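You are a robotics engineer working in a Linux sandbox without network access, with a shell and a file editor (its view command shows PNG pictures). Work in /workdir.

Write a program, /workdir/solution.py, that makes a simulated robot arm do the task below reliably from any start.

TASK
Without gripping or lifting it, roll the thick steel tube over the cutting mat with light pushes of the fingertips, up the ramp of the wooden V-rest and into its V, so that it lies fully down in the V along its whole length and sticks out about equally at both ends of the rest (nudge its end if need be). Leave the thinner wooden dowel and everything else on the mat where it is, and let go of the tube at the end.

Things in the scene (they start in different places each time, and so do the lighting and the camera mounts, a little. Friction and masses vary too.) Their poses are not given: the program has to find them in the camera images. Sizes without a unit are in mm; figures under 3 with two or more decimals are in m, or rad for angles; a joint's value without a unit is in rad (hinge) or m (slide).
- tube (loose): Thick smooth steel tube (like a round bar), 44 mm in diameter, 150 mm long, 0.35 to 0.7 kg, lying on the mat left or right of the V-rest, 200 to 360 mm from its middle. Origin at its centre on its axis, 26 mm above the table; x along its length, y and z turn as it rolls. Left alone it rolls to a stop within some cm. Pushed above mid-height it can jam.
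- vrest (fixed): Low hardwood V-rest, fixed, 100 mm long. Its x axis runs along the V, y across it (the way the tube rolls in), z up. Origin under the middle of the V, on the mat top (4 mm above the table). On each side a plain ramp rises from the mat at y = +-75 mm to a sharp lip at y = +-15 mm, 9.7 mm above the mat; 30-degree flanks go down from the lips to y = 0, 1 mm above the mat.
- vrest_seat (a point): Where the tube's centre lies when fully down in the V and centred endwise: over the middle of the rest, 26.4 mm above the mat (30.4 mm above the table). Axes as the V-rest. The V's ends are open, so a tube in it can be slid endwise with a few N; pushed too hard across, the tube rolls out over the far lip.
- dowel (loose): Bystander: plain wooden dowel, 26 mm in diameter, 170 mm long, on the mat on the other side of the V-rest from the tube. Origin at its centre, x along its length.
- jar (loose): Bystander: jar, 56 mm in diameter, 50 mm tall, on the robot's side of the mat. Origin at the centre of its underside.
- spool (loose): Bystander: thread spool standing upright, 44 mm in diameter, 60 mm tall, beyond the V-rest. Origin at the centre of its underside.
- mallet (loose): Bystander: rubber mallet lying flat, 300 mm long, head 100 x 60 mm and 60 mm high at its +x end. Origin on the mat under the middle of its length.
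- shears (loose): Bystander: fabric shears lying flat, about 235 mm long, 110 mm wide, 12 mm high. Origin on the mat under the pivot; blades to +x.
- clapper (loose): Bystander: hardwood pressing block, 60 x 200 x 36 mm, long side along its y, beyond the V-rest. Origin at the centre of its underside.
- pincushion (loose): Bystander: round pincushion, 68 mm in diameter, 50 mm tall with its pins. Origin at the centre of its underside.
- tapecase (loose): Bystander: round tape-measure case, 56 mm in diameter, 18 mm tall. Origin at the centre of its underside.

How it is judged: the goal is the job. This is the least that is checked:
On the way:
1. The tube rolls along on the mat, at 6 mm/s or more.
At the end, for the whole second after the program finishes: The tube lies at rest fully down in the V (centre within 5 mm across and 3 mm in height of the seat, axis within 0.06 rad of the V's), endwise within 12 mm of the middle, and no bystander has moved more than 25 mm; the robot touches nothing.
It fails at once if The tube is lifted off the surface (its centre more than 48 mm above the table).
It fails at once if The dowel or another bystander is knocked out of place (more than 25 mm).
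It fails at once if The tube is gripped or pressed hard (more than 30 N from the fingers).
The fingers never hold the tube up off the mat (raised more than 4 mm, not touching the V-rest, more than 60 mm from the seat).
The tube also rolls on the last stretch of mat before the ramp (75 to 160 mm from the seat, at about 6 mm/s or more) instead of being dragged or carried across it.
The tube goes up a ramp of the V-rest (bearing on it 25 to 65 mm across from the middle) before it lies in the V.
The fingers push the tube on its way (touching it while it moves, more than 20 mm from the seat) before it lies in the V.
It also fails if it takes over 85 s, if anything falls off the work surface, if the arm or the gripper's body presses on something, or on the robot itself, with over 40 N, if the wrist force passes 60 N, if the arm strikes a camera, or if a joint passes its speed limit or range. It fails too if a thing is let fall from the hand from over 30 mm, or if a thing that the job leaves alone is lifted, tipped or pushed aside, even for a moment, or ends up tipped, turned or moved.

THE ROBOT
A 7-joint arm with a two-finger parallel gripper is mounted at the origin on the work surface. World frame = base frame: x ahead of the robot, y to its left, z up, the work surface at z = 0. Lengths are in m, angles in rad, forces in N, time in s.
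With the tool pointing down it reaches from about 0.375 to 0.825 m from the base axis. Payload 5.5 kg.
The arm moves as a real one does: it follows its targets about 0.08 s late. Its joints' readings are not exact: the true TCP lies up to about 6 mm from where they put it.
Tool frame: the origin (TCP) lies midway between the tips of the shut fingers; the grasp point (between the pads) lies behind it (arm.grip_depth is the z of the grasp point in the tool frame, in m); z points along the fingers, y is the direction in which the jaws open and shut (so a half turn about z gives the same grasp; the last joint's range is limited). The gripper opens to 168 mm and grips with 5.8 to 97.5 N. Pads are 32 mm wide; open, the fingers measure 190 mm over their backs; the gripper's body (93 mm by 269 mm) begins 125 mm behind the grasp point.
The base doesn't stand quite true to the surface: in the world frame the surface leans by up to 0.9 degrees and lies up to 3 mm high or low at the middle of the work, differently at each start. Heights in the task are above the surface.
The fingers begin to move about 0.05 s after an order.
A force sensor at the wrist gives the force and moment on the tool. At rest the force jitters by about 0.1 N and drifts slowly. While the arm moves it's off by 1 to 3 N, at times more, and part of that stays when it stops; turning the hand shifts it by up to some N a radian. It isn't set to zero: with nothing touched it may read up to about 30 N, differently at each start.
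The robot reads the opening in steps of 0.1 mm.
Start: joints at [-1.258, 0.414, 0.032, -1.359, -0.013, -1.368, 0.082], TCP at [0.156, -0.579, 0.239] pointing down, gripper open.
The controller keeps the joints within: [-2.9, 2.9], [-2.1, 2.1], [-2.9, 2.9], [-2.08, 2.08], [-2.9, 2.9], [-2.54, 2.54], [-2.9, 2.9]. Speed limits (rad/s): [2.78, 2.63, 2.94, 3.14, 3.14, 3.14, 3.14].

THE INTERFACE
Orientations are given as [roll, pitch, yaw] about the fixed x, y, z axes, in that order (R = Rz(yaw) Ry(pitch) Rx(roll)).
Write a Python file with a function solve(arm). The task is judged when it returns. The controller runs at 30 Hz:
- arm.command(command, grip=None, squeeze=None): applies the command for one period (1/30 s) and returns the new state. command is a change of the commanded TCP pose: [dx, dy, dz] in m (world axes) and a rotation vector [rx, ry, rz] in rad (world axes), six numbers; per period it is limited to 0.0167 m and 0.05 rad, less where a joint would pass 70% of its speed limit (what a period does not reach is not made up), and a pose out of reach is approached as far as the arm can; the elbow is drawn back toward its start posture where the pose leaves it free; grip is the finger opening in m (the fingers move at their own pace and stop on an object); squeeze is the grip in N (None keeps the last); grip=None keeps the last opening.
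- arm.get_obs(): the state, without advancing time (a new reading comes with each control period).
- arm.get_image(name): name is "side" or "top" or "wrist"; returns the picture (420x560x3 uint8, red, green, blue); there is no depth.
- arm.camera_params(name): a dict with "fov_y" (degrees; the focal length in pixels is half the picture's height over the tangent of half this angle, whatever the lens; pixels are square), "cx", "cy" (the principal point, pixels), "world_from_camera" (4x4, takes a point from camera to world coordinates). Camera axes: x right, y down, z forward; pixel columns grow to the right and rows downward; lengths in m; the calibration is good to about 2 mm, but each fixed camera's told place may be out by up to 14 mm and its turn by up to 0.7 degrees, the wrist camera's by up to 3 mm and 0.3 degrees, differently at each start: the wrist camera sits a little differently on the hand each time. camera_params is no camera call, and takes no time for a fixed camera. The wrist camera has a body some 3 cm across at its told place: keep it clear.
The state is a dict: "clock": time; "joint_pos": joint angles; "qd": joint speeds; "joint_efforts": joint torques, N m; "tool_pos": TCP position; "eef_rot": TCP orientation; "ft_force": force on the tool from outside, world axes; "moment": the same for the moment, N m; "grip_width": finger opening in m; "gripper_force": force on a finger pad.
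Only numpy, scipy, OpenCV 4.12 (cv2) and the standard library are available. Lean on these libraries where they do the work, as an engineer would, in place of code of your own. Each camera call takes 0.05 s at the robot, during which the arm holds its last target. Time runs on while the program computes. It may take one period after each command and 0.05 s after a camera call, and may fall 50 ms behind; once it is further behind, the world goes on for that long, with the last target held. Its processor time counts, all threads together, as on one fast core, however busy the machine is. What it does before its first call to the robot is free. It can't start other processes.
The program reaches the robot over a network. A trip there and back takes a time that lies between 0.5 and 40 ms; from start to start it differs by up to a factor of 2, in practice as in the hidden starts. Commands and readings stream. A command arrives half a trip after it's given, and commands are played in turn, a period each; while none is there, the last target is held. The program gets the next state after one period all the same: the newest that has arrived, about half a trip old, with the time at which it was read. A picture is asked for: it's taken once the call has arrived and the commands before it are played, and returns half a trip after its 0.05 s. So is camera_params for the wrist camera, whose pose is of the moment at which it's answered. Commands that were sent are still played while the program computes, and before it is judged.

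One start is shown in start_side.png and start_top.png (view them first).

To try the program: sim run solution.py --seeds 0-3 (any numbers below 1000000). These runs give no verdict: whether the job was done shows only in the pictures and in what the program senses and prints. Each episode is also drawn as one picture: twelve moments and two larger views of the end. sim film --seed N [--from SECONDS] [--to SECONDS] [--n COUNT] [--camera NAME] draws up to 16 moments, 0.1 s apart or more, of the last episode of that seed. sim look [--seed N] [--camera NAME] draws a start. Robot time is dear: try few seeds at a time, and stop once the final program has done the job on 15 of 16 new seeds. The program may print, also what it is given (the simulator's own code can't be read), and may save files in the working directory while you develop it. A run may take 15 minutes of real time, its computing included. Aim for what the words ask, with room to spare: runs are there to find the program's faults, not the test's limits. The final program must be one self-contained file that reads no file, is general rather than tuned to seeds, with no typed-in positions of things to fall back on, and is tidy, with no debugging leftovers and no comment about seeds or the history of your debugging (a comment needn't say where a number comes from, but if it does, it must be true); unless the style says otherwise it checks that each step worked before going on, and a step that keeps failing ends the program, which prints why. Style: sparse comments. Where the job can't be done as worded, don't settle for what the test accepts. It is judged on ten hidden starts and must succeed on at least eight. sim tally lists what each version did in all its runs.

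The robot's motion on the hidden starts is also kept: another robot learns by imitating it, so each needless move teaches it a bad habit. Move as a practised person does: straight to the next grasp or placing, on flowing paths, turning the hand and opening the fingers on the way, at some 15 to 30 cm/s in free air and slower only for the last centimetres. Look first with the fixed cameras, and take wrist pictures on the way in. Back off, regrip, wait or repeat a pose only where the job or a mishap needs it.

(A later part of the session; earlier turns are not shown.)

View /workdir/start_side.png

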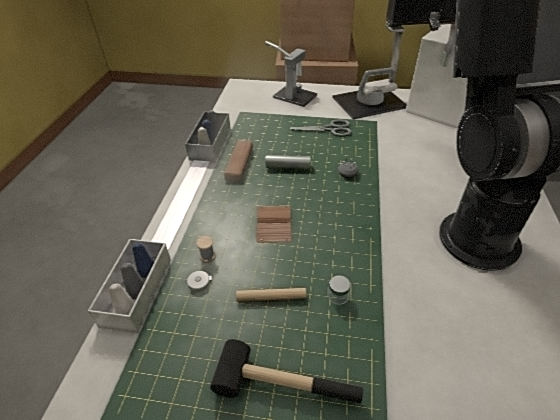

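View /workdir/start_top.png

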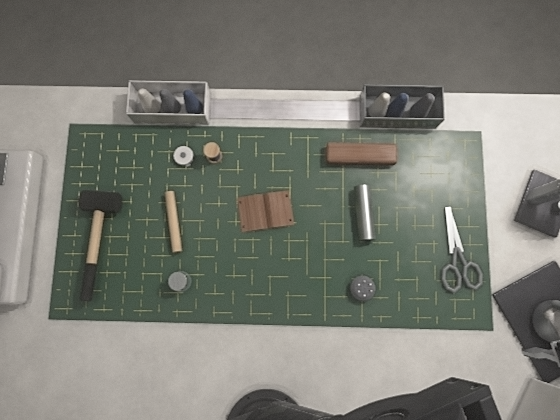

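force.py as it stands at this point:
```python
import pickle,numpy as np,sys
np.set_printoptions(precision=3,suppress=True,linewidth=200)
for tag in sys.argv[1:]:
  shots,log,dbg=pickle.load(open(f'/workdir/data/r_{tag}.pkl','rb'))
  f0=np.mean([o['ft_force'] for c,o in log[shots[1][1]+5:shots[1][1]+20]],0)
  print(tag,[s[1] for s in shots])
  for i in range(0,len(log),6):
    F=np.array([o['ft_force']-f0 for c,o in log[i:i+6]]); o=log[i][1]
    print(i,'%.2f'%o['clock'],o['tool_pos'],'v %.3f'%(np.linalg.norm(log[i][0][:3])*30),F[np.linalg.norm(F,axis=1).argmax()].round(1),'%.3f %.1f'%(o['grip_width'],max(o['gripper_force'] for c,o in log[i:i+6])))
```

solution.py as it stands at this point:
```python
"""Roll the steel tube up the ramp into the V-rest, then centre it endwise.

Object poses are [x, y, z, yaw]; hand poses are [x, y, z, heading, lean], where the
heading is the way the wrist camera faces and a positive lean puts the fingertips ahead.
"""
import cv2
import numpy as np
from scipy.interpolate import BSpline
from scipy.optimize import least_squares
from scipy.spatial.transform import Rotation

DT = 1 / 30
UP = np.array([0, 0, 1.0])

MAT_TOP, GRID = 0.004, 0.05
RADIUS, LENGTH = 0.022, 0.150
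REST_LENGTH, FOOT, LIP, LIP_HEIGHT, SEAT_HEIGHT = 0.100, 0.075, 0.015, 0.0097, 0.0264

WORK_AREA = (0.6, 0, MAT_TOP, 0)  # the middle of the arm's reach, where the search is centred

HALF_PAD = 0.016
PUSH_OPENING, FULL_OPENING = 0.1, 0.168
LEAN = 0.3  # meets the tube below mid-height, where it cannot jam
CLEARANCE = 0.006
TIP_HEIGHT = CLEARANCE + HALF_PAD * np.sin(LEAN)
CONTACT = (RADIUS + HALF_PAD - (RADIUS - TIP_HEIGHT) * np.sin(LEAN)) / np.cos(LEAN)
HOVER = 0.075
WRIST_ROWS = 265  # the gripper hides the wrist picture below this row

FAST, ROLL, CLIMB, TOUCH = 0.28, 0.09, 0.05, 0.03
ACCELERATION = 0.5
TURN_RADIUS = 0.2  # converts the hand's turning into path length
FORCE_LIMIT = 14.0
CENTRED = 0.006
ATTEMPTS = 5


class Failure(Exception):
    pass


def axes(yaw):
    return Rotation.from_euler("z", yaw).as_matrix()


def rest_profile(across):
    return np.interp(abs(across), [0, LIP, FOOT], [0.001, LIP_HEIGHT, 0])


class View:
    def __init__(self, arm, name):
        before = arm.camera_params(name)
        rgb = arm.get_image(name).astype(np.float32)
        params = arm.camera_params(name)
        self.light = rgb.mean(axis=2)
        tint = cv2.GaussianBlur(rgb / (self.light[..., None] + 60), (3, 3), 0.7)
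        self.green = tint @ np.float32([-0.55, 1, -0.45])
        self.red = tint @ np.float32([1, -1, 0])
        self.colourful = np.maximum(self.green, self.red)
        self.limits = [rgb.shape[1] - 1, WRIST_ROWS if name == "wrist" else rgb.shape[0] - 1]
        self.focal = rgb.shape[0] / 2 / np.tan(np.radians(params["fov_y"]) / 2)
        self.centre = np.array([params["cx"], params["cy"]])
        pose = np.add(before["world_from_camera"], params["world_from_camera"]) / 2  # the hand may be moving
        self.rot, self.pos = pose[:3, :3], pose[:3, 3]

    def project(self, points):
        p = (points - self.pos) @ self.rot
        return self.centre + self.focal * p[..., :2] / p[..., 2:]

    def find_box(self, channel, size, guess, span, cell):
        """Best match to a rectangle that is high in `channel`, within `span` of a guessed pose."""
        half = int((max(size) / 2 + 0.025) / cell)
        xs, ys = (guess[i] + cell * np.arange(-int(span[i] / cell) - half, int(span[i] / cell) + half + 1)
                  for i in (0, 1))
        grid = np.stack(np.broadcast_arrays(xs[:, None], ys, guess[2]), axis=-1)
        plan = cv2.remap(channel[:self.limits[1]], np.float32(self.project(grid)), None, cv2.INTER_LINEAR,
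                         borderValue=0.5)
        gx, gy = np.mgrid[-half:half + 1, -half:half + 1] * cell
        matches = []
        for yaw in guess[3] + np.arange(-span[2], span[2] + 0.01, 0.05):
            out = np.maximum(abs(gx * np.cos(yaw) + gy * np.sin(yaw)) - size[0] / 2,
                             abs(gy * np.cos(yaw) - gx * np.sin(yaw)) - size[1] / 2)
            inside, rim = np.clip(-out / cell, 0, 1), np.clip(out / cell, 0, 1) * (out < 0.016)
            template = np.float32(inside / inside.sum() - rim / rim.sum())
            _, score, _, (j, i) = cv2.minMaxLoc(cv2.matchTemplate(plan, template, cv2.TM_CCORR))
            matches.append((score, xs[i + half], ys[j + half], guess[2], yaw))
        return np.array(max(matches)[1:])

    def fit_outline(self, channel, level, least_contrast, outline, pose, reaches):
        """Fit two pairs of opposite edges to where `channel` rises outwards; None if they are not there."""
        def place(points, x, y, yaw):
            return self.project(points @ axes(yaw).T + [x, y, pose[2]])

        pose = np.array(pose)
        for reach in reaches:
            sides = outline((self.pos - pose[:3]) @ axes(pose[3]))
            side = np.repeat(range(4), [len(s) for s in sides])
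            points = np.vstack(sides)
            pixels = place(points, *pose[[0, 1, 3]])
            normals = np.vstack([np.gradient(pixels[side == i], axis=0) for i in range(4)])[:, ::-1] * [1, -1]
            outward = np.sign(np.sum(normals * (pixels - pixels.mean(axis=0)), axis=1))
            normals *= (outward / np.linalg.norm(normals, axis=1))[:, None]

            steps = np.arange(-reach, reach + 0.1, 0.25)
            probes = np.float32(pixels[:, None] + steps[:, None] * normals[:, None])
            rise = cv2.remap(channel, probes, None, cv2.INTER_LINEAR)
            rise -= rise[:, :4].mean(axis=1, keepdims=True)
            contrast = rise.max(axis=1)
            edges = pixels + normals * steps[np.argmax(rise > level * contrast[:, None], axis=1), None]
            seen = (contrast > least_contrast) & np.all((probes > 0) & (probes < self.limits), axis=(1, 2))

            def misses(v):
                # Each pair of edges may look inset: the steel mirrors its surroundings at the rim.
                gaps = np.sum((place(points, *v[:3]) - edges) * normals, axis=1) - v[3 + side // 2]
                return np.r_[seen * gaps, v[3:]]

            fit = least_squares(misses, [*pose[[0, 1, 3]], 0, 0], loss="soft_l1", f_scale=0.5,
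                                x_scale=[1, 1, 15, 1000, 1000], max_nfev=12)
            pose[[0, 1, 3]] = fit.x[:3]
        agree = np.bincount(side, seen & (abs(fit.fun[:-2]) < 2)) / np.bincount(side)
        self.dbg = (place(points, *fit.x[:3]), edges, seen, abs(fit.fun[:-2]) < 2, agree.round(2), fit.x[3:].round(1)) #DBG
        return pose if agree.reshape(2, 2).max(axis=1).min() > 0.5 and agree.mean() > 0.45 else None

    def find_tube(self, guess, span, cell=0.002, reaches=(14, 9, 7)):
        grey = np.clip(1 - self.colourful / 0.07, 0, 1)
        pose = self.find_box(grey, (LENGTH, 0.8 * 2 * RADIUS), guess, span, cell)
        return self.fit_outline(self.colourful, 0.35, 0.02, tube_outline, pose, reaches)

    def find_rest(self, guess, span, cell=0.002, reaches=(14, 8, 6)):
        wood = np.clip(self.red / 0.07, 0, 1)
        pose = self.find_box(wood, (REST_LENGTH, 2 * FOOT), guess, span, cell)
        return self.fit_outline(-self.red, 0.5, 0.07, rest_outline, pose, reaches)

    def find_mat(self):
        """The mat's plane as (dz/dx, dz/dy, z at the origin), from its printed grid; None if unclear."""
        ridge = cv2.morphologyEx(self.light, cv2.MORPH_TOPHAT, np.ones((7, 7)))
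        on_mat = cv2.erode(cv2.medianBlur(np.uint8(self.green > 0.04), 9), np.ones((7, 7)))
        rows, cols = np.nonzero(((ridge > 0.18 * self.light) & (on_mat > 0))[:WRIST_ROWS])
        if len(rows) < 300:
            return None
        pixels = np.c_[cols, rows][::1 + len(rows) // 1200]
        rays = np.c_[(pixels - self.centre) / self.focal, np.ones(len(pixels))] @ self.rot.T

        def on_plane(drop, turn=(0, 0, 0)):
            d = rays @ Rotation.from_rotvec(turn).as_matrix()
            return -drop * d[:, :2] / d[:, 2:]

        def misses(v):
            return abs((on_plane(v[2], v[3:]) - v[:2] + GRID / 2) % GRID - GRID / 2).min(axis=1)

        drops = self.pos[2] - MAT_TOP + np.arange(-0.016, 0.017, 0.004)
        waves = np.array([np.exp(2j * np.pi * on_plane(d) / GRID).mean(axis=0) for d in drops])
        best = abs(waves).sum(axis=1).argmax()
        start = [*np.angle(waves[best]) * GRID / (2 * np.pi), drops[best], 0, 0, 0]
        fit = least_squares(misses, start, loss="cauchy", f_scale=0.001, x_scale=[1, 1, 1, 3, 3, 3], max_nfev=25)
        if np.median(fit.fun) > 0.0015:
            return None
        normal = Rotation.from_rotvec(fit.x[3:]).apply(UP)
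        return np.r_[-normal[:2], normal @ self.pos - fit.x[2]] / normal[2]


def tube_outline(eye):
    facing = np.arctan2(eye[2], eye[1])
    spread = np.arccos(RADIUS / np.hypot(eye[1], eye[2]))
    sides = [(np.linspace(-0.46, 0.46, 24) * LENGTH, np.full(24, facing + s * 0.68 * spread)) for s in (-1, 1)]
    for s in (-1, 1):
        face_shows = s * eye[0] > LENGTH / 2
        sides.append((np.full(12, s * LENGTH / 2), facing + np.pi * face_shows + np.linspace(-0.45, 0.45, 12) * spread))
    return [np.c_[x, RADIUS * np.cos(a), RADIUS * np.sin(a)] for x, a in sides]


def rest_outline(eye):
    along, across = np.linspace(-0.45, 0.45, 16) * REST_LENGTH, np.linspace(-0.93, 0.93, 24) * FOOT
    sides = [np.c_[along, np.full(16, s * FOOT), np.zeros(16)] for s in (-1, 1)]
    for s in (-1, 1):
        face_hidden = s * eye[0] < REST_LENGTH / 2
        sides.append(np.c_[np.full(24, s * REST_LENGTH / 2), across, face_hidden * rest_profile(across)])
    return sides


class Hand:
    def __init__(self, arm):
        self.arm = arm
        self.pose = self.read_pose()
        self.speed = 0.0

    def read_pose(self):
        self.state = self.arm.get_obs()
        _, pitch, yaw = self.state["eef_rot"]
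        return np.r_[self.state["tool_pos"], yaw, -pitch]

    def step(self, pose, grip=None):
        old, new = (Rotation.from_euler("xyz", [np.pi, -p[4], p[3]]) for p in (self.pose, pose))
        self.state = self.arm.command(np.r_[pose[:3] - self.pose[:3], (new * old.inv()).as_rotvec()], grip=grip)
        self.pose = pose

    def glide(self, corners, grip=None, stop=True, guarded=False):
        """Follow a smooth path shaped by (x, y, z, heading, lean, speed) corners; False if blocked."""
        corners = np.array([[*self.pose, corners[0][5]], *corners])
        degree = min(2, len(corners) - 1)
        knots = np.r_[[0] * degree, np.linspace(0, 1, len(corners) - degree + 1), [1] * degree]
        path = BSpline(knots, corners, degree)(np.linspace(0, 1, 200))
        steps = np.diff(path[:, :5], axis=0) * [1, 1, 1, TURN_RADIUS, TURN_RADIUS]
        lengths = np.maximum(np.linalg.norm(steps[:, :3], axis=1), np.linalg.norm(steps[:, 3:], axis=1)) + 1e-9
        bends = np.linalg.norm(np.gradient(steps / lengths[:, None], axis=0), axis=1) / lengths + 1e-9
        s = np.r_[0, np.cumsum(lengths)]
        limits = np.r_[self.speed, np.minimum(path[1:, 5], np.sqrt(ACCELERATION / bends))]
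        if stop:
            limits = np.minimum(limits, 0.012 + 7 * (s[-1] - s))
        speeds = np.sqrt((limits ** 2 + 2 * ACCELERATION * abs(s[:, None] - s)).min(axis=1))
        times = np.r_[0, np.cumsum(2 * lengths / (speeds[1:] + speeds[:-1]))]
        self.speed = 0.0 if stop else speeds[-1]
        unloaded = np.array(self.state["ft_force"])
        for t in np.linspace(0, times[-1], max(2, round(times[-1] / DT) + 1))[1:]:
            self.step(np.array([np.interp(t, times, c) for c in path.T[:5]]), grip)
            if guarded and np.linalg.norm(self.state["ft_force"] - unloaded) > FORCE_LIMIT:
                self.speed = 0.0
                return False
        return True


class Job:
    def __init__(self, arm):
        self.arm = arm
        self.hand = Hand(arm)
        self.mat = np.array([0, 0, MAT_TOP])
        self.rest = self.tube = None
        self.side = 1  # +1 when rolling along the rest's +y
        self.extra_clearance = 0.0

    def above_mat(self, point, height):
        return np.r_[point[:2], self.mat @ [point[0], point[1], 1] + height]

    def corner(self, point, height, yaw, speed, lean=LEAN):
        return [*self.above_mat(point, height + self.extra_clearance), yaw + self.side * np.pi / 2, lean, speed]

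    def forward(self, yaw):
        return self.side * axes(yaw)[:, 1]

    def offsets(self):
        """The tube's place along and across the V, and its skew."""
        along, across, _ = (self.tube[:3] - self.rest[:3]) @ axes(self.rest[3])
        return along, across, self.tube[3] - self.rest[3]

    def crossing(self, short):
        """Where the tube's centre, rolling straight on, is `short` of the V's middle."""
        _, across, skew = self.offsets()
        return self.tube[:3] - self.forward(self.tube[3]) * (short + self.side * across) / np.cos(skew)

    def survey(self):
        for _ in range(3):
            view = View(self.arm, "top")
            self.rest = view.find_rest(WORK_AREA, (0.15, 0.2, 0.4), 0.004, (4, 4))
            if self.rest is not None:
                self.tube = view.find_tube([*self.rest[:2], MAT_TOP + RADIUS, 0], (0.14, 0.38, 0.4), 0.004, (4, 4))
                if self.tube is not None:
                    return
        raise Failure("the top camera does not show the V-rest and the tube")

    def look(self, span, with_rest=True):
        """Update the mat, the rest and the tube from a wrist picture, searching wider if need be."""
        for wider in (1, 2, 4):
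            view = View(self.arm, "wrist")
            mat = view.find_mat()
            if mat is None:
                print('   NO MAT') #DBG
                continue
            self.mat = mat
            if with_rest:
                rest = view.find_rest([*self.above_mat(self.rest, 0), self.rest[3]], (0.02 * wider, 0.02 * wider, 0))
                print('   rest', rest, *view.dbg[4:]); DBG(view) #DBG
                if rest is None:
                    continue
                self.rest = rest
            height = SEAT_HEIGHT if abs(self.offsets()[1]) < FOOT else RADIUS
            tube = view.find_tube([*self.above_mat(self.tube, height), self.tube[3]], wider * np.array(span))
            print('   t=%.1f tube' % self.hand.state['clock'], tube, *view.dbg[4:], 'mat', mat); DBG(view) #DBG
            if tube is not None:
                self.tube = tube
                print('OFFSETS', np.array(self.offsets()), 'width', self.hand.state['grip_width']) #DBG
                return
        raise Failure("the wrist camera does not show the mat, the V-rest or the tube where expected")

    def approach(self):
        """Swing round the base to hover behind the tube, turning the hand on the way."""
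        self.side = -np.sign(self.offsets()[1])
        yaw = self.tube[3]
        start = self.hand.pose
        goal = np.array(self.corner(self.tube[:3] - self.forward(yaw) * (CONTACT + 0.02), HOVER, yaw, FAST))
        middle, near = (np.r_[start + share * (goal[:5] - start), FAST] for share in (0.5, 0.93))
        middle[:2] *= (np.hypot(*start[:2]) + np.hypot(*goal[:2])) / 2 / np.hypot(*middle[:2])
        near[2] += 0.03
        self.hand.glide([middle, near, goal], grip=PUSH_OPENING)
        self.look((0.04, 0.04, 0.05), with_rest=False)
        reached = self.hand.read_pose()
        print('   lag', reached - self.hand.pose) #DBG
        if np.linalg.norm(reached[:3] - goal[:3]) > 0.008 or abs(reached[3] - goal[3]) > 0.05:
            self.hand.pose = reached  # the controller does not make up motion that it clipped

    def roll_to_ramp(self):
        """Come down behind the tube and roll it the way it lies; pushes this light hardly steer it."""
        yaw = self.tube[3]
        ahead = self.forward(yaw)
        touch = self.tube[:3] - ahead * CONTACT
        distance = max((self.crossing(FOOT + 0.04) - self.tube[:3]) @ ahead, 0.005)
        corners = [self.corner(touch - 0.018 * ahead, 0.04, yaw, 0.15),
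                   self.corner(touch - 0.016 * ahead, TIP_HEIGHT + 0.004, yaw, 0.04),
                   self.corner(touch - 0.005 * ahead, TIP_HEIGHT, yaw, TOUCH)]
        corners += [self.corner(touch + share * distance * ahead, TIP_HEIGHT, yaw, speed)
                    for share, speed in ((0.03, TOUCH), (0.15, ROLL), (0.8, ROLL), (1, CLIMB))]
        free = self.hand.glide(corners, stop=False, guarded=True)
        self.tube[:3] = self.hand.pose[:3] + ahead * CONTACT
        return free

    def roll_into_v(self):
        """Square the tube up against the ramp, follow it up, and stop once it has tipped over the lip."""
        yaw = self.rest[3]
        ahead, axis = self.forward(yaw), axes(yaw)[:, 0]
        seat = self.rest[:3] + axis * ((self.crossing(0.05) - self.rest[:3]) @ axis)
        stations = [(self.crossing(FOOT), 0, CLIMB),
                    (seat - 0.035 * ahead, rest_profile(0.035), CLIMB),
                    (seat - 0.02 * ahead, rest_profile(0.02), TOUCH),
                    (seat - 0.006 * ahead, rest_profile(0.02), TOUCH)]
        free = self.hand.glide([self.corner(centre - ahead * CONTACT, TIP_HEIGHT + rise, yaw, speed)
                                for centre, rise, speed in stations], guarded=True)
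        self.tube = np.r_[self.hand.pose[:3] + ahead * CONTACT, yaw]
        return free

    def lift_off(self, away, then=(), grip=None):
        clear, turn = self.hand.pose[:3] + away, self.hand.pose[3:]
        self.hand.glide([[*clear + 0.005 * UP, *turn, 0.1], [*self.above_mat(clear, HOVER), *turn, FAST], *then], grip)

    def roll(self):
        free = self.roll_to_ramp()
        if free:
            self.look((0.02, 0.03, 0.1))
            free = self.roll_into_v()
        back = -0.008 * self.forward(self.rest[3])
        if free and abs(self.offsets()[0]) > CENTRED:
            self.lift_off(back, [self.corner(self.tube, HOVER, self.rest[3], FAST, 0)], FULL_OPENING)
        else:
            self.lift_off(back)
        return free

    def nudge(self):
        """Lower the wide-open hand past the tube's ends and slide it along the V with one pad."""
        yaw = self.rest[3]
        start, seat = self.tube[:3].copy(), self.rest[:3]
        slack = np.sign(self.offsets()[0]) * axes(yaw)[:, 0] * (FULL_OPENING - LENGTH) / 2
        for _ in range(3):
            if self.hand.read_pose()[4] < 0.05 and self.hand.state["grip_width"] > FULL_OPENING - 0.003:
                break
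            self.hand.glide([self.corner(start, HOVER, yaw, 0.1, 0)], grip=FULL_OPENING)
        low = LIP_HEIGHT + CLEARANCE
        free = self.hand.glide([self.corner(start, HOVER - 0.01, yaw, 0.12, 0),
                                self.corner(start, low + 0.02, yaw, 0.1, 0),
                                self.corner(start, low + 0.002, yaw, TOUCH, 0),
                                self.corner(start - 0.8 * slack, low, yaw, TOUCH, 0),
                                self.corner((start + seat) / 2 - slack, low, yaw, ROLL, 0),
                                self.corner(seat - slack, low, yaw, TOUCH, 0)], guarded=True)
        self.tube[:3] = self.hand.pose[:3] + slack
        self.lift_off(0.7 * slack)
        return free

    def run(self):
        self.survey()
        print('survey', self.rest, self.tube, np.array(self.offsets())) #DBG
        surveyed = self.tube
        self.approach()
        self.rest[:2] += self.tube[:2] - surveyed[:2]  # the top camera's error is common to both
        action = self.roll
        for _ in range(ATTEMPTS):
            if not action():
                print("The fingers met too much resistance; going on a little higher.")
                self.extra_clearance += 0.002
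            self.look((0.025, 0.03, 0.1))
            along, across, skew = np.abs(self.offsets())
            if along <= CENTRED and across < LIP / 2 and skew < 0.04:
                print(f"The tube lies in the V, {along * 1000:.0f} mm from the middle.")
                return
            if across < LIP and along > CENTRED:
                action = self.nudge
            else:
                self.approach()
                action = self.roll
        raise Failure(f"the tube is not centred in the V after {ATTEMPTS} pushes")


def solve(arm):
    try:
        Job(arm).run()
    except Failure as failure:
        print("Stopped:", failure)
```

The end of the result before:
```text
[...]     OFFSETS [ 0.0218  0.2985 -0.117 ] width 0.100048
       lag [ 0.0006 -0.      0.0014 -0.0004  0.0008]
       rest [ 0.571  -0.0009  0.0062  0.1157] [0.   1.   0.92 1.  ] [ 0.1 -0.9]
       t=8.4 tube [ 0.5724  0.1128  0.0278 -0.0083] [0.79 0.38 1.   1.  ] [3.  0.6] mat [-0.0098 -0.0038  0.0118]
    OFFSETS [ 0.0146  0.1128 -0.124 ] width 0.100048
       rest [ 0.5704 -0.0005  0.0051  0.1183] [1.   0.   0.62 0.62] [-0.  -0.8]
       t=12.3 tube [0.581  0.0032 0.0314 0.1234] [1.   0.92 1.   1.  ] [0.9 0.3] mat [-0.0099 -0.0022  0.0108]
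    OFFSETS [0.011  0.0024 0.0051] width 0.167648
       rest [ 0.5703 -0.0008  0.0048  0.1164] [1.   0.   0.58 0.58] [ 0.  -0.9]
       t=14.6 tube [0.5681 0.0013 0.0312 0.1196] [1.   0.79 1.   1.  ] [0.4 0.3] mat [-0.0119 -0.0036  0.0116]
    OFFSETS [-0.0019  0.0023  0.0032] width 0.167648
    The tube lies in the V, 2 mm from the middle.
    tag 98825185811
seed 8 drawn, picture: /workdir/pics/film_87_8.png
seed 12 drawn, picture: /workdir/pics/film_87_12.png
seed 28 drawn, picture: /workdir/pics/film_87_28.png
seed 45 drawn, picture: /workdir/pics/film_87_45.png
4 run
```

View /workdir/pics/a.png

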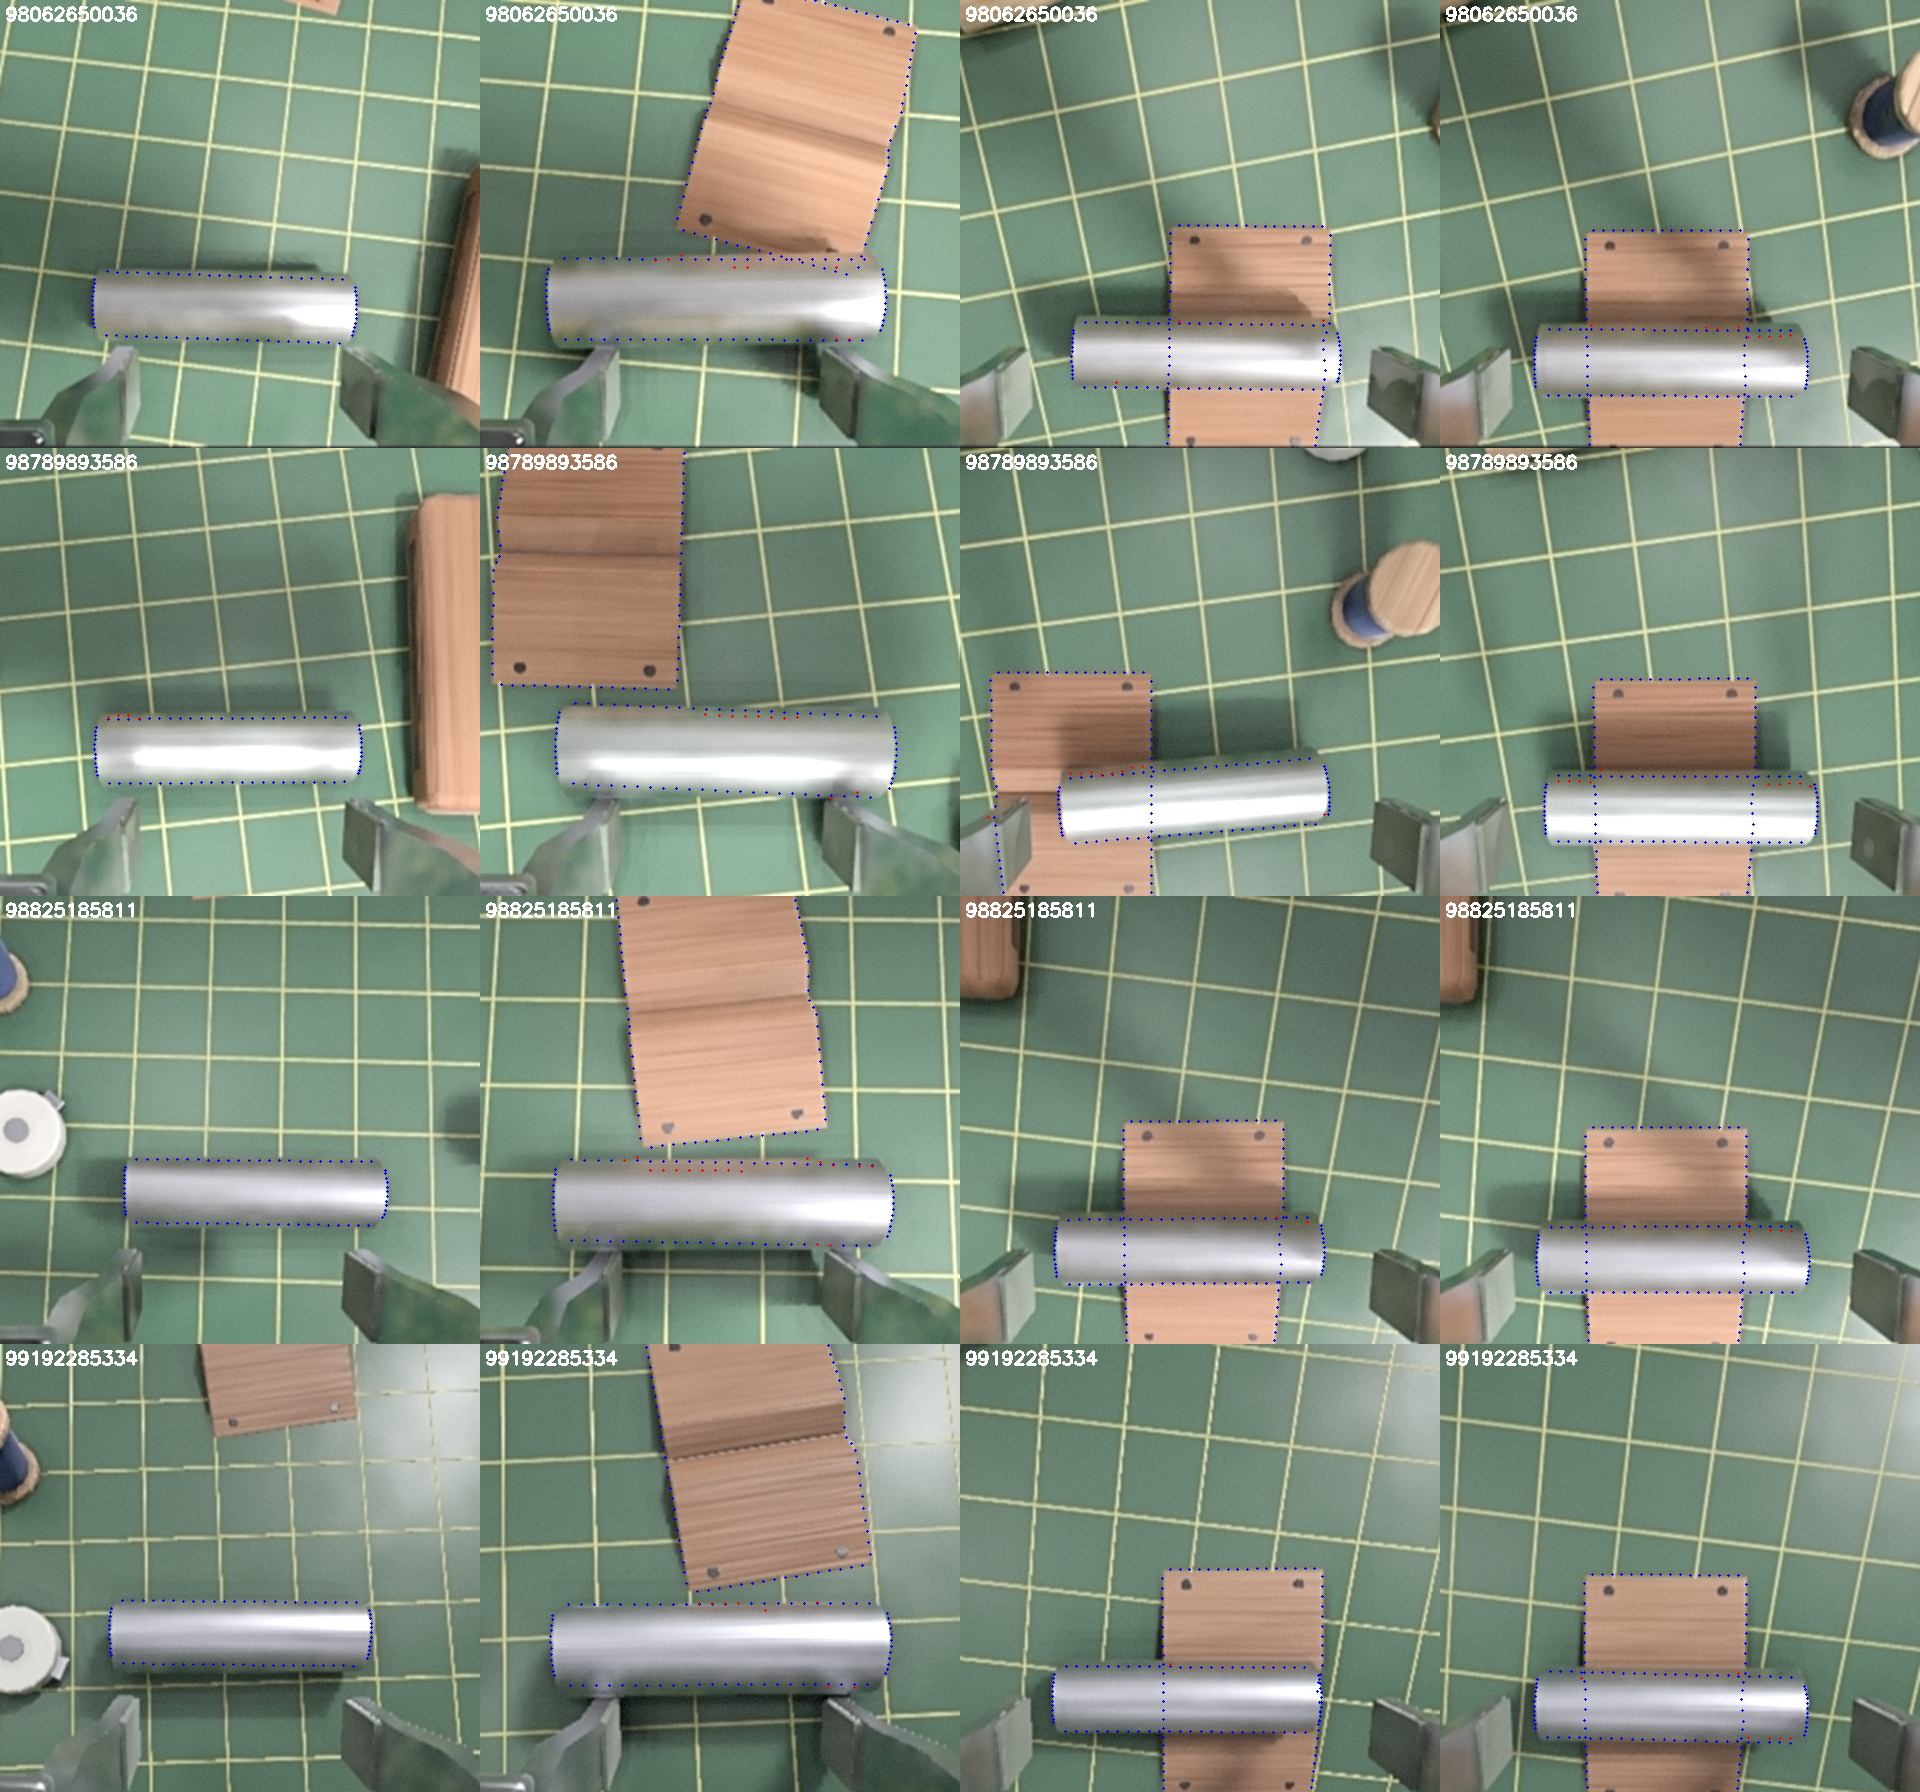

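```bash
cd /workdir; python3 - <<'E'
s=open('t6.py').read()
a=s.index("    S,X=")
s=s[:a]+'''    S,X=np.meshgrid(np.arange(.04,.2,.001),np.arange(-.068,.068,.002),indexing='ij')
    P=t[:3]-S[...,None]*j.forward(t[3])+X[...,None]*axes(t[3])[:,0]; P[...,2]=.055 if ac>0 else .012
    g=cv2.remap(v.green,v.project(P).astype(np.float32),None,1); m=(g<.015)&(S>.05)
    A.append([np.sign(ac),S[m].min() if m.any() else .2,k])
A=np.array(A)
for sg in (1,-1): B=A[A[:,0]==sg]; print(sg,B[B[:,1].argsort()][:6,1:].T)
'''
open('t7.py','w').write(s)
E
python3 t7.py; python3 force.py 98789893586 | sed -n '14,24p;42,70p'
```

View /workdir/pics/film_87_8.png

```text
1 [[ 0.101  0.101  0.114  0.121  0.122  0.122]
 [33.    61.    62.    44.    34.    48.   ]]
-1 [[ 0.167  0.171  0.174  0.174  0.175  0.175]
 [ 1.    50.    47.    56.    38.     3.   ]]
72 2.51 [ 0.579 -0.316  0.091] v 0.070 [ 2.1 -1.4  0.6] 0.100 0.0
78 2.71 [ 0.589 -0.308  0.082] v 0.016 [ 0.6  1.5 -0.9] 0.100 0.0
84 3.08 [ 0.588 -0.311  0.08 ] v 0.073 [-1.1  0.9  1.2] 0.100 0.0
90 3.28 [ 0.587 -0.315  0.066] v 0.131 [ 1.3 -0.2 -0.7] 0.100 0.0
96 3.48 [ 0.585 -0.316  0.038] v 0.067 [-1.1  0.  -1.3] 0.100 0.0
102 3.68 [ 0.585 -0.312  0.025] v 0.036 [ 1.2 -0.1 -0.3] 0.100 0.0
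108 3.88 [ 0.586 -0.306  0.02 ] v 0.031 [ 0.3  1.2 -0.6] 0.100 0.0
114 4.08 [ 0.586 -0.299  0.019] v 0.030 [-0.3  1.3 -0.2] 0.100 0.2
120 4.28 [ 0.587 -0.294  0.021] v 0.039 [ 0.   0.8 -0.7] 0.100 0.1
126 4.48 [ 0.588 -0.286  0.02 ] v 0.062 [ 0.2 -0.9  0.5] 0.100 0.2
132 4.68 [ 0.589 -0.274  0.02 ] v 0.078 [ 0.9  0.2 -0.3] 0.100 0.1
240 8.51 [ 0.618 -0.037  0.026] v 0.042 [-0.2 -1.6  0.4] 0.100 1.1
246 8.71 [ 0.619 -0.029  0.027] v 0.035 [-0.1 -1.7  0.9] 0.100 1.0
252 8.91 [ 0.62  -0.022  0.027] v 0.031 [-0.2 -1.6  0.7] 0.100 0.5
258 9.11 [ 0.62  -0.016  0.027] v 0.030 [ 0.6 -0.  -0.5] 0.100 0.0
264 9.31 [ 0.621 -0.01   0.028] v 0.025 [ 1.   0.7 -1.1] 0.100 0.0
270 9.51 [ 0.62  -0.011  0.03 ] v 0.124 [-0.4  0.3 -1.9] 0.129 0.0
276 9.71 [ 0.62  -0.017  0.054] v 0.080 [2.  0.8 1.3] 0.165 0.0
282 9.91 [ 0.622 -0.019  0.072] v 0.098 [ 0.4 -3.4  0.5] 0.168 0.0
288 10.11 [ 0.623 -0.003  0.082] v 0.088 [1.4 2.2 0.1] 0.168 0.0
294 10.31 [0.627 0.024 0.088] v 0.026 [0.9 2.2 0.2] 0.168 0.0
300 10.73 [0.626 0.025 0.083] v 0.021 [-1.6  0.2  0.6] 0.168 0.0
306 10.93 [0.627 0.026 0.079] v 0.115 [2.1 0.4 2.5] 0.168 0.0
312 11.13 [0.628 0.029 0.056] v 0.096 [ 0.6 -1.1 -1.3] 0.168 0.0
318 11.33 [0.627 0.029 0.036] v 0.053 [-0.5  1.2 -1.1] 0.168 0.0
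324 11.53 [0.627 0.029 0.026] v 0.030 [0.3 0.1 1.5] 0.168 0.0
330 11.73 [0.62  0.03  0.021] v 0.035 [ 2.1 -0.1 -0.4] 0.168 0.8
336 11.93 [0.614 0.031 0.022] v 0.046 [ 2.3 -1.   0.7] 0.168 0.8
342 12.13 [0.605 0.033 0.023] v 0.062 [ 2.8 -0.3  0.6] 0.168 0.9
348 12.33 [0.593 0.035 0.023] v 0.070 [ 2.8 -1.5 -0.1] 0.168 1.0
354 12.53 [0.579 0.037 0.023] v 0.064 [ 2.8  0.5 -0.2] 0.168 0.9
360 12.73 [0.567 0.039 0.023] v 0.053 [1.7 0.  0.8] 0.168 0.7
366 12.93 [0.556 0.04  0.023] v 0.040 [ 2.  -0.8  0.1] 0.168 0.7
372 13.13 [0.548 0.042 0.023] v 0.018 [ 1.3 -0.9 -0.4] 0.168 0.6
378 13.33 [0.545 0.042 0.023] v 0.072 [-0.4 -0.9 -1.7] 0.168 0.1
384 13.53 [0.548 0.043 0.035] v 0.161 [ 1.2  0.2 -2. ] 0.168 0.0
390 13.73 [0.553 0.043 0.066] v 0.066 [ 0.2 -0.1  2.2] 0.168 0.0
396 13.93 [0.552 0.042 0.08 ] v 0.017 [0.  0.7 1.3] 0.168 0.0
```

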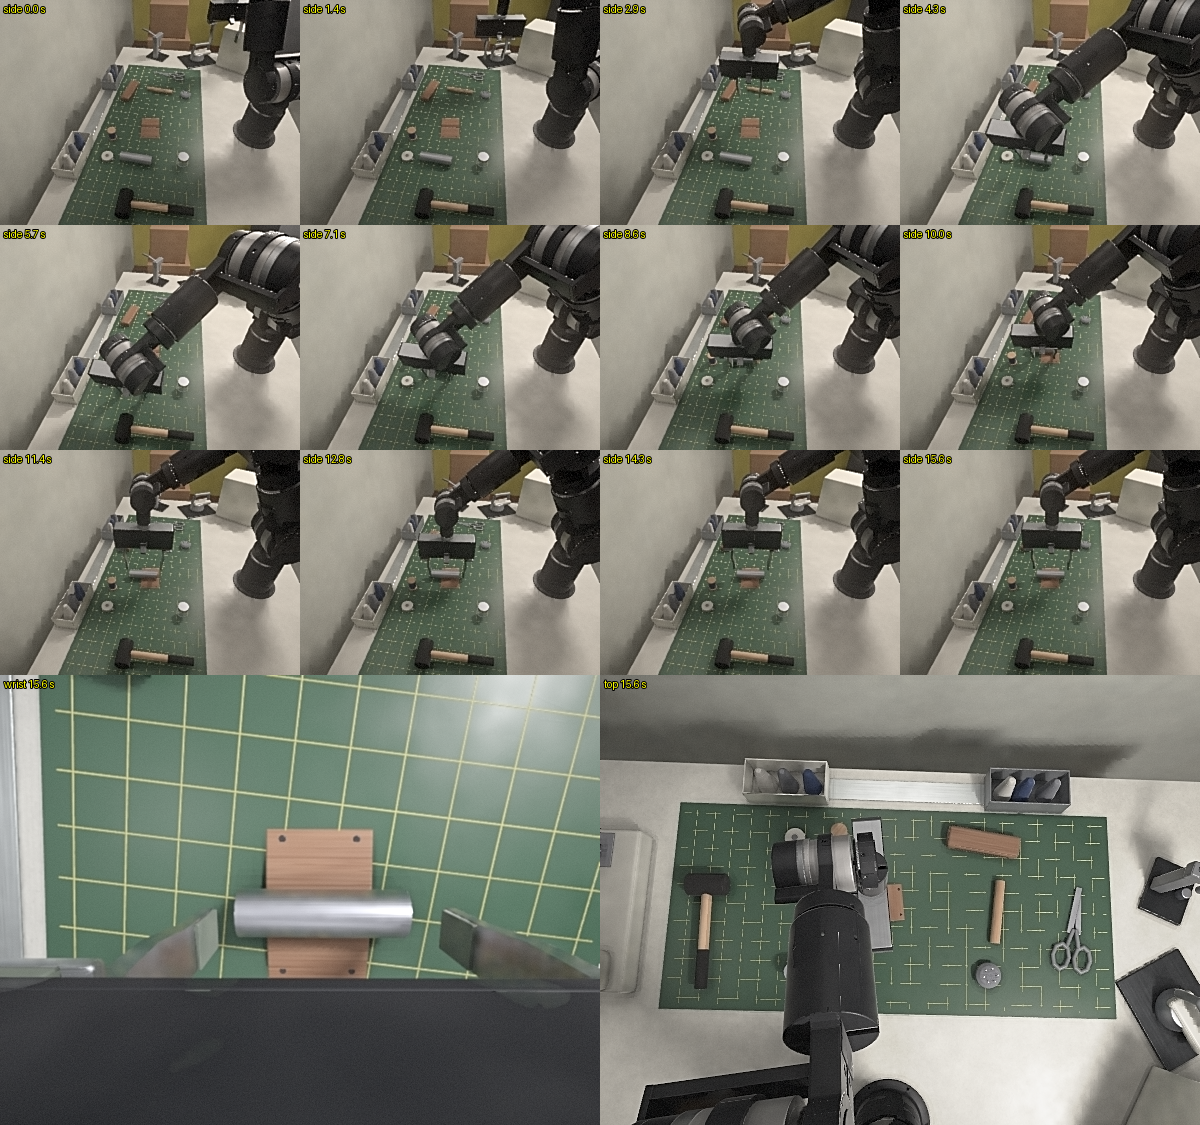

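```bash
cd /workdir; python3 - <<'E'
s=open('solution.py').read()
s=s.replace("CLEARANCE = 0.006","LANDING_LEAN = 0.1  # takes up less room behind the tube\nCLEARANCE = 0.006")
s=s.replace("(CONTACT + 0.02), HOVER, yaw, FAST))","(CONTACT + 0.02), HOVER, yaw, FAST, LANDING_LEAN))")
s=s.replace('''        goal = np.array(self.corner(self.tube[:3] - self.forward(yaw) * (CONTACT + 0.02), HOVER''','''        behind = self.tube[:3] - self.forward(yaw) * (CONTACT + 0.02)
        goal = np.array(self.corner(behind, HOVER''')
a=s.index("        corners = [self.corner(touch - 0.018"); b=s.index("        free = self.hand.glide(corners, stop=False")
s=s[:a]+'''        landing = [(-0.018, 0.04, 0.15), (-0.016, TIP_HEIGHT + 0.004, 0.04),
                   (-0.005, TIP_HEIGHT, TOUCH), (0.03 * distance, TIP_HEIGHT, TOUCH)]
        corners = [self.corner(touch + travel * ahead, height, yaw, speed, LANDING_LEAN)
                   for travel, height, speed in landing]
        corners += [self.corner(touch + share * distance * ahead, TIP_HEIGHT, yaw, speed, lean)
                    for share, speed, lean in ((0.15, ROLL, LANDING_LEAN), (0.8, ROLL, LEAN), (1, CLIMB, LEAN))]
'''+s[b:]
s=s.replace(".min() > 0.5 and agree.mean() > 0.45",".min() > 0.35 and agree.mean() > 0.35")
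a=s.index("        action = self.roll\n        for _ in range(ATT"); b=s.index("        raise Failure(f\"the tube is not centred")
s=s[:a]+'''        in_v = False
        for attempt in range(ATTEMPTS):
            if attempt and not in_v:
                print("The tube is not in the V; rolling it again.")
                self.approach()
            if not (self.nudge() if in_v else self.roll()):
                print("The fingers met too much resistance; going on a little higher.")
                self.extra_clearance += 0.002
            self.look((0.025, 0.03, 0.1))
            along, across, skew = np.abs(self.offsets())
            in_v = across < LIP
            if in_v and along <= CENTRED:
                if across > LIP / 2 or skew > 0.05:
                    raise Failure("the tube is stuck askew in the V")
                print(f"The tube lies in the V, {along * 1000:.0f} mm from the middle.")
                return
'''+s[b:]
open('dbgsrc.py','w').write(s)
open('solution.py','w').write(''.join(l for l in s.splitlines(True) if '#DBG' not in l))
f=s.replace("for centre, rise, speed in stations], guarded=True)","for centre, rise, speed in (stations if _once else stations[:2])], guarded=True); _once.append(1)")+"\n_once=[]\n"
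open('fault.py','w').write(f+open('dbg_tail.py').read())
E
cat dbgsrc.py dbg_tail.py > dev.py; sim run dev.py --seeds 33,61 | grep -v '^ *rest\|lag'; sim run fault.py --seeds 2,7
```

```text
seed 33: ran (14.0 s, 0.05 s of it while the program computed)
  peaks (forces smoothed over 0.04 s; joint_speed as a share of its limit): {'wrist_N': 2.61, 'joint_speed': 0.38}
  printed:
    survey [ 0.5659  0.0073  0.004  -0.0998] [ 0.5512 -0.282   0.026  -0.0067] [ 0.0142 -0.2893  0.0932]
       t=2.8 tube [ 0.5501 -0.2786  0.0259 -0.0024] [1. 1. 1. 1.] [2.3 0.3] mat [-0.0178 -0.0013  0.0133]
    OFFSETS [ 0.0127 -0.2861  0.0974] width 0.100048
       t=6.5 tube [ 0.5507 -0.1004  0.0261 -0.0044] [0.58 0.83 1.   1.  ] [2.9 0.8] mat [-0.0193 -0.0026  0.0145]
    OFFSETS [-0.004  -0.1089  0.0997] width 0.100048
       t=10.3 tube [ 0.5588  0.0043  0.0288 -0.1233] [0.92 0.96 1.   1.  ] [1.4 0.5] mat [-0.0171 -0.0038  0.0119]
    OFFSETS [-0.0069 -0.0022 -0.0185] width 0.167648
       t=12.5 tube [ 0.5678  0.0037  0.0294 -0.1107] [0.92 0.83 1.   1.  ] [1.1 0.6] mat [-0.0167 -0.0059  0.0125]
    OFFSETS [ 0.0018 -0.0025 -0.0078] width 0.167648
    The tube lies in the V, 2 mm from the middle.
    tag 96489293216
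seed 61: ran (16.29 s, 0.11 s of it while the program computed)
  peaks (forces smoothed over 0.04 s; joint_speed as a share of its limit): {'wrist_N': 2.79, 'joint_speed': 0.34}
  printed:
    survey [0.566  0.02   0.004  0.0717] [0.5743 0.302  0.026  0.0957] [0.0285 0.2807 0.024 ]
       t=4.7 tube [0.5665 0.3053 0.0234 0.0835] [1. 1. 1. 1.] [1.3 0.1] mat [ 0.0045 -0.0007 -0.001 ]
    OFFSETS [0.0209 0.2846 0.0118] width 0.100048
       t=8.3 tube [0.5816 0.1417 0.0236 0.0541] [0.88 0.58 1.   1.  ] [ 2. -0.] mat [ 0.0051 -0.0002 -0.0014]
    OFFSETS [ 0.0294  0.1169 -0.0193] width 0.100048
       t=12.1 tube [0.5895 0.0286 0.0268 0.0787] [1.   0.88 1.   1.  ] [ 1.6 -0.6] mat [ 0.002  -0.0001 -0.0008]
    OFFSETS [0.0298 0.0023 0.0002] width 0.167648
       t=14.8 tube [0.5593 0.0258 0.0268 0.0735] [1.   0.79 1.   0.92] [0.9 0. ] mat [ 0.0023  0.0021 -0.001 ]
    OFFSETS [-0.0003  0.0023 -0.0028] width 0.167648
    The tube lies in the V, 0 mm from the middle.
    tag 96612087064
seed 33 drawn, picture: /workdir/pics/film_89_33.png
seed 61 drawn, picture: /workdir/pics/film_89_61.png
2 run
seed 2: ran (11.02 s, 0.2 s of it while the program computed)
  peaks (forces smoothed over 0.04 s; joint_speed as a share of its limit): {'wrist_N': 2.78, 'joint_speed': 0.37}
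  printed:
    survey [ 0.5691 -0.0175  0.004  -0.1666] [ 0.5707 -0.2712  0.026  -0.1125] [ 0.0436 -0.25    0.054 ]
       t=2.7 tube [ 0.5549 -0.2744  0.0215 -0.1369] [1. 1. 1. 1.] [1.3 0.4] mat [0.0001 0.0106 0.0023]
    OFFSETS [ 0.0286 -0.2558  0.0297] width 0.100048
       lag [-0.001  -0.0015  0.0011 -0.0003 -0.0021]
       rest [ 0.5556 -0.0245  0.002  -0.1681] [1.   0.   0.92 0.96] [-0.1 -0.5]
       t=6.0 tube [ 0.5733 -0.1308  0.0228 -0.1782] [1.   0.71 1.   1.  ] [1.4 0.5] mat [0.     0.0101 0.0022]
    OFFSETS [ 0.0352 -0.1018 -0.0101] width 0.100048
       rest [ 0.5552 -0.0264  0.002  -0.1692] [1. 1. 1. 1.] [-0.4 -0.7]
       t=9.0 tube None [0.33 0.   0.08 0.58] [3.6 4.7] mat [-0.0002  0.0086  0.0023]
       rest [ 0.5553 -0.0258  0.0024 -0.168 ] [1. 1. 1. 1.] [-0.6 -0.7]
       t=9.0 tube None [0. 0. 0. 0.] [0. 0.] mat [-0.0002  0.0075  0.0028]
       rest [ 0.5556 -0.0261  0.0024 -0.1695] [1. 1. 1. 1.] [-0.4 -0.7]
       t=9.0 tube None [0. 0. 0. 0.] [0. 0.] mat [0.0012 0.0084 0.002 ]
    Stopped: the wrist camera does not show the mat, the V-rest or the tube where expected
    tag 11562527357
seed 7: ran (11.73 s, 0.21 s of it while the program computed)
  peaks (forces smoothed over 0.04 s; joint_speed as a share of its limit): {'wrist_N': 3.15, 'joint_speed': 0.32}
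  printed:
    survey [ 0.5769  0.0381  0.004  -0.1058] [ 0.5901 -0.2856  0.026   0.0648] [ 0.0473 -0.3205  0.1706]
       t=2.8 tube [ 0.5842 -0.2861  0.024   0.0704] [1. 1. 1. 1.] [2.7 0.6] mat [0.002  0.0089 0.0034]
    OFFSETS [ 0.0416 -0.3217  0.1761] width 0.100048
       lag [-0.0003 -0.0019  0.0011 -0.0005 -0.0027]
       rest [ 0.5754  0.0361  0.006  -0.112 ] [1.   0.   0.83 1.  ] [-0.  -0.7]
       t=7.0 tube [ 0.57   -0.0794  0.0269  0.055 ] [0.83 0.83 1.   0.75] [3.3 1.2] mat [0.0062 0.0089 0.0021]
    OFFSETS [ 0.0076 -0.1154  0.167 ] width 0.100048
       rest [ 0.5759  0.0358  0.0059 -0.1133] [1. 1. 1. 1.] [-0.5 -0.6]
       t=9.7 tube None [0.17 0.12 0.17 0.  ] [ 3.9 -0. ] mat [0.0054 0.0075 0.0025]
       rest [ 0.5757  0.036   0.0059 -0.1123] [1. 1. 1. 1.] [-0.5 -0.6]
       t=9.7 tube None [0.   0.08 0.08 0.17] [-0.   0.2] mat [0.0046 0.0083 0.003 ]
       rest [ 0.5758  0.0358  0.006  -0.113 ] [1. 1. 1. 1.] [-0.5 -0.6]
       t=9.7 tube None [0. 0. 0. 0.] [0. 0.] mat [0.0045 0.0068 0.0031]
    Stopped: the wrist camera does not show the mat, the V-rest or the tube where expected
    tag 11534231377
seed 2 drawn, picture: /workdir/pics/film_91_2.png
seed 7 drawn, picture: /workdir/pics/film_91_7.png
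2 run
```

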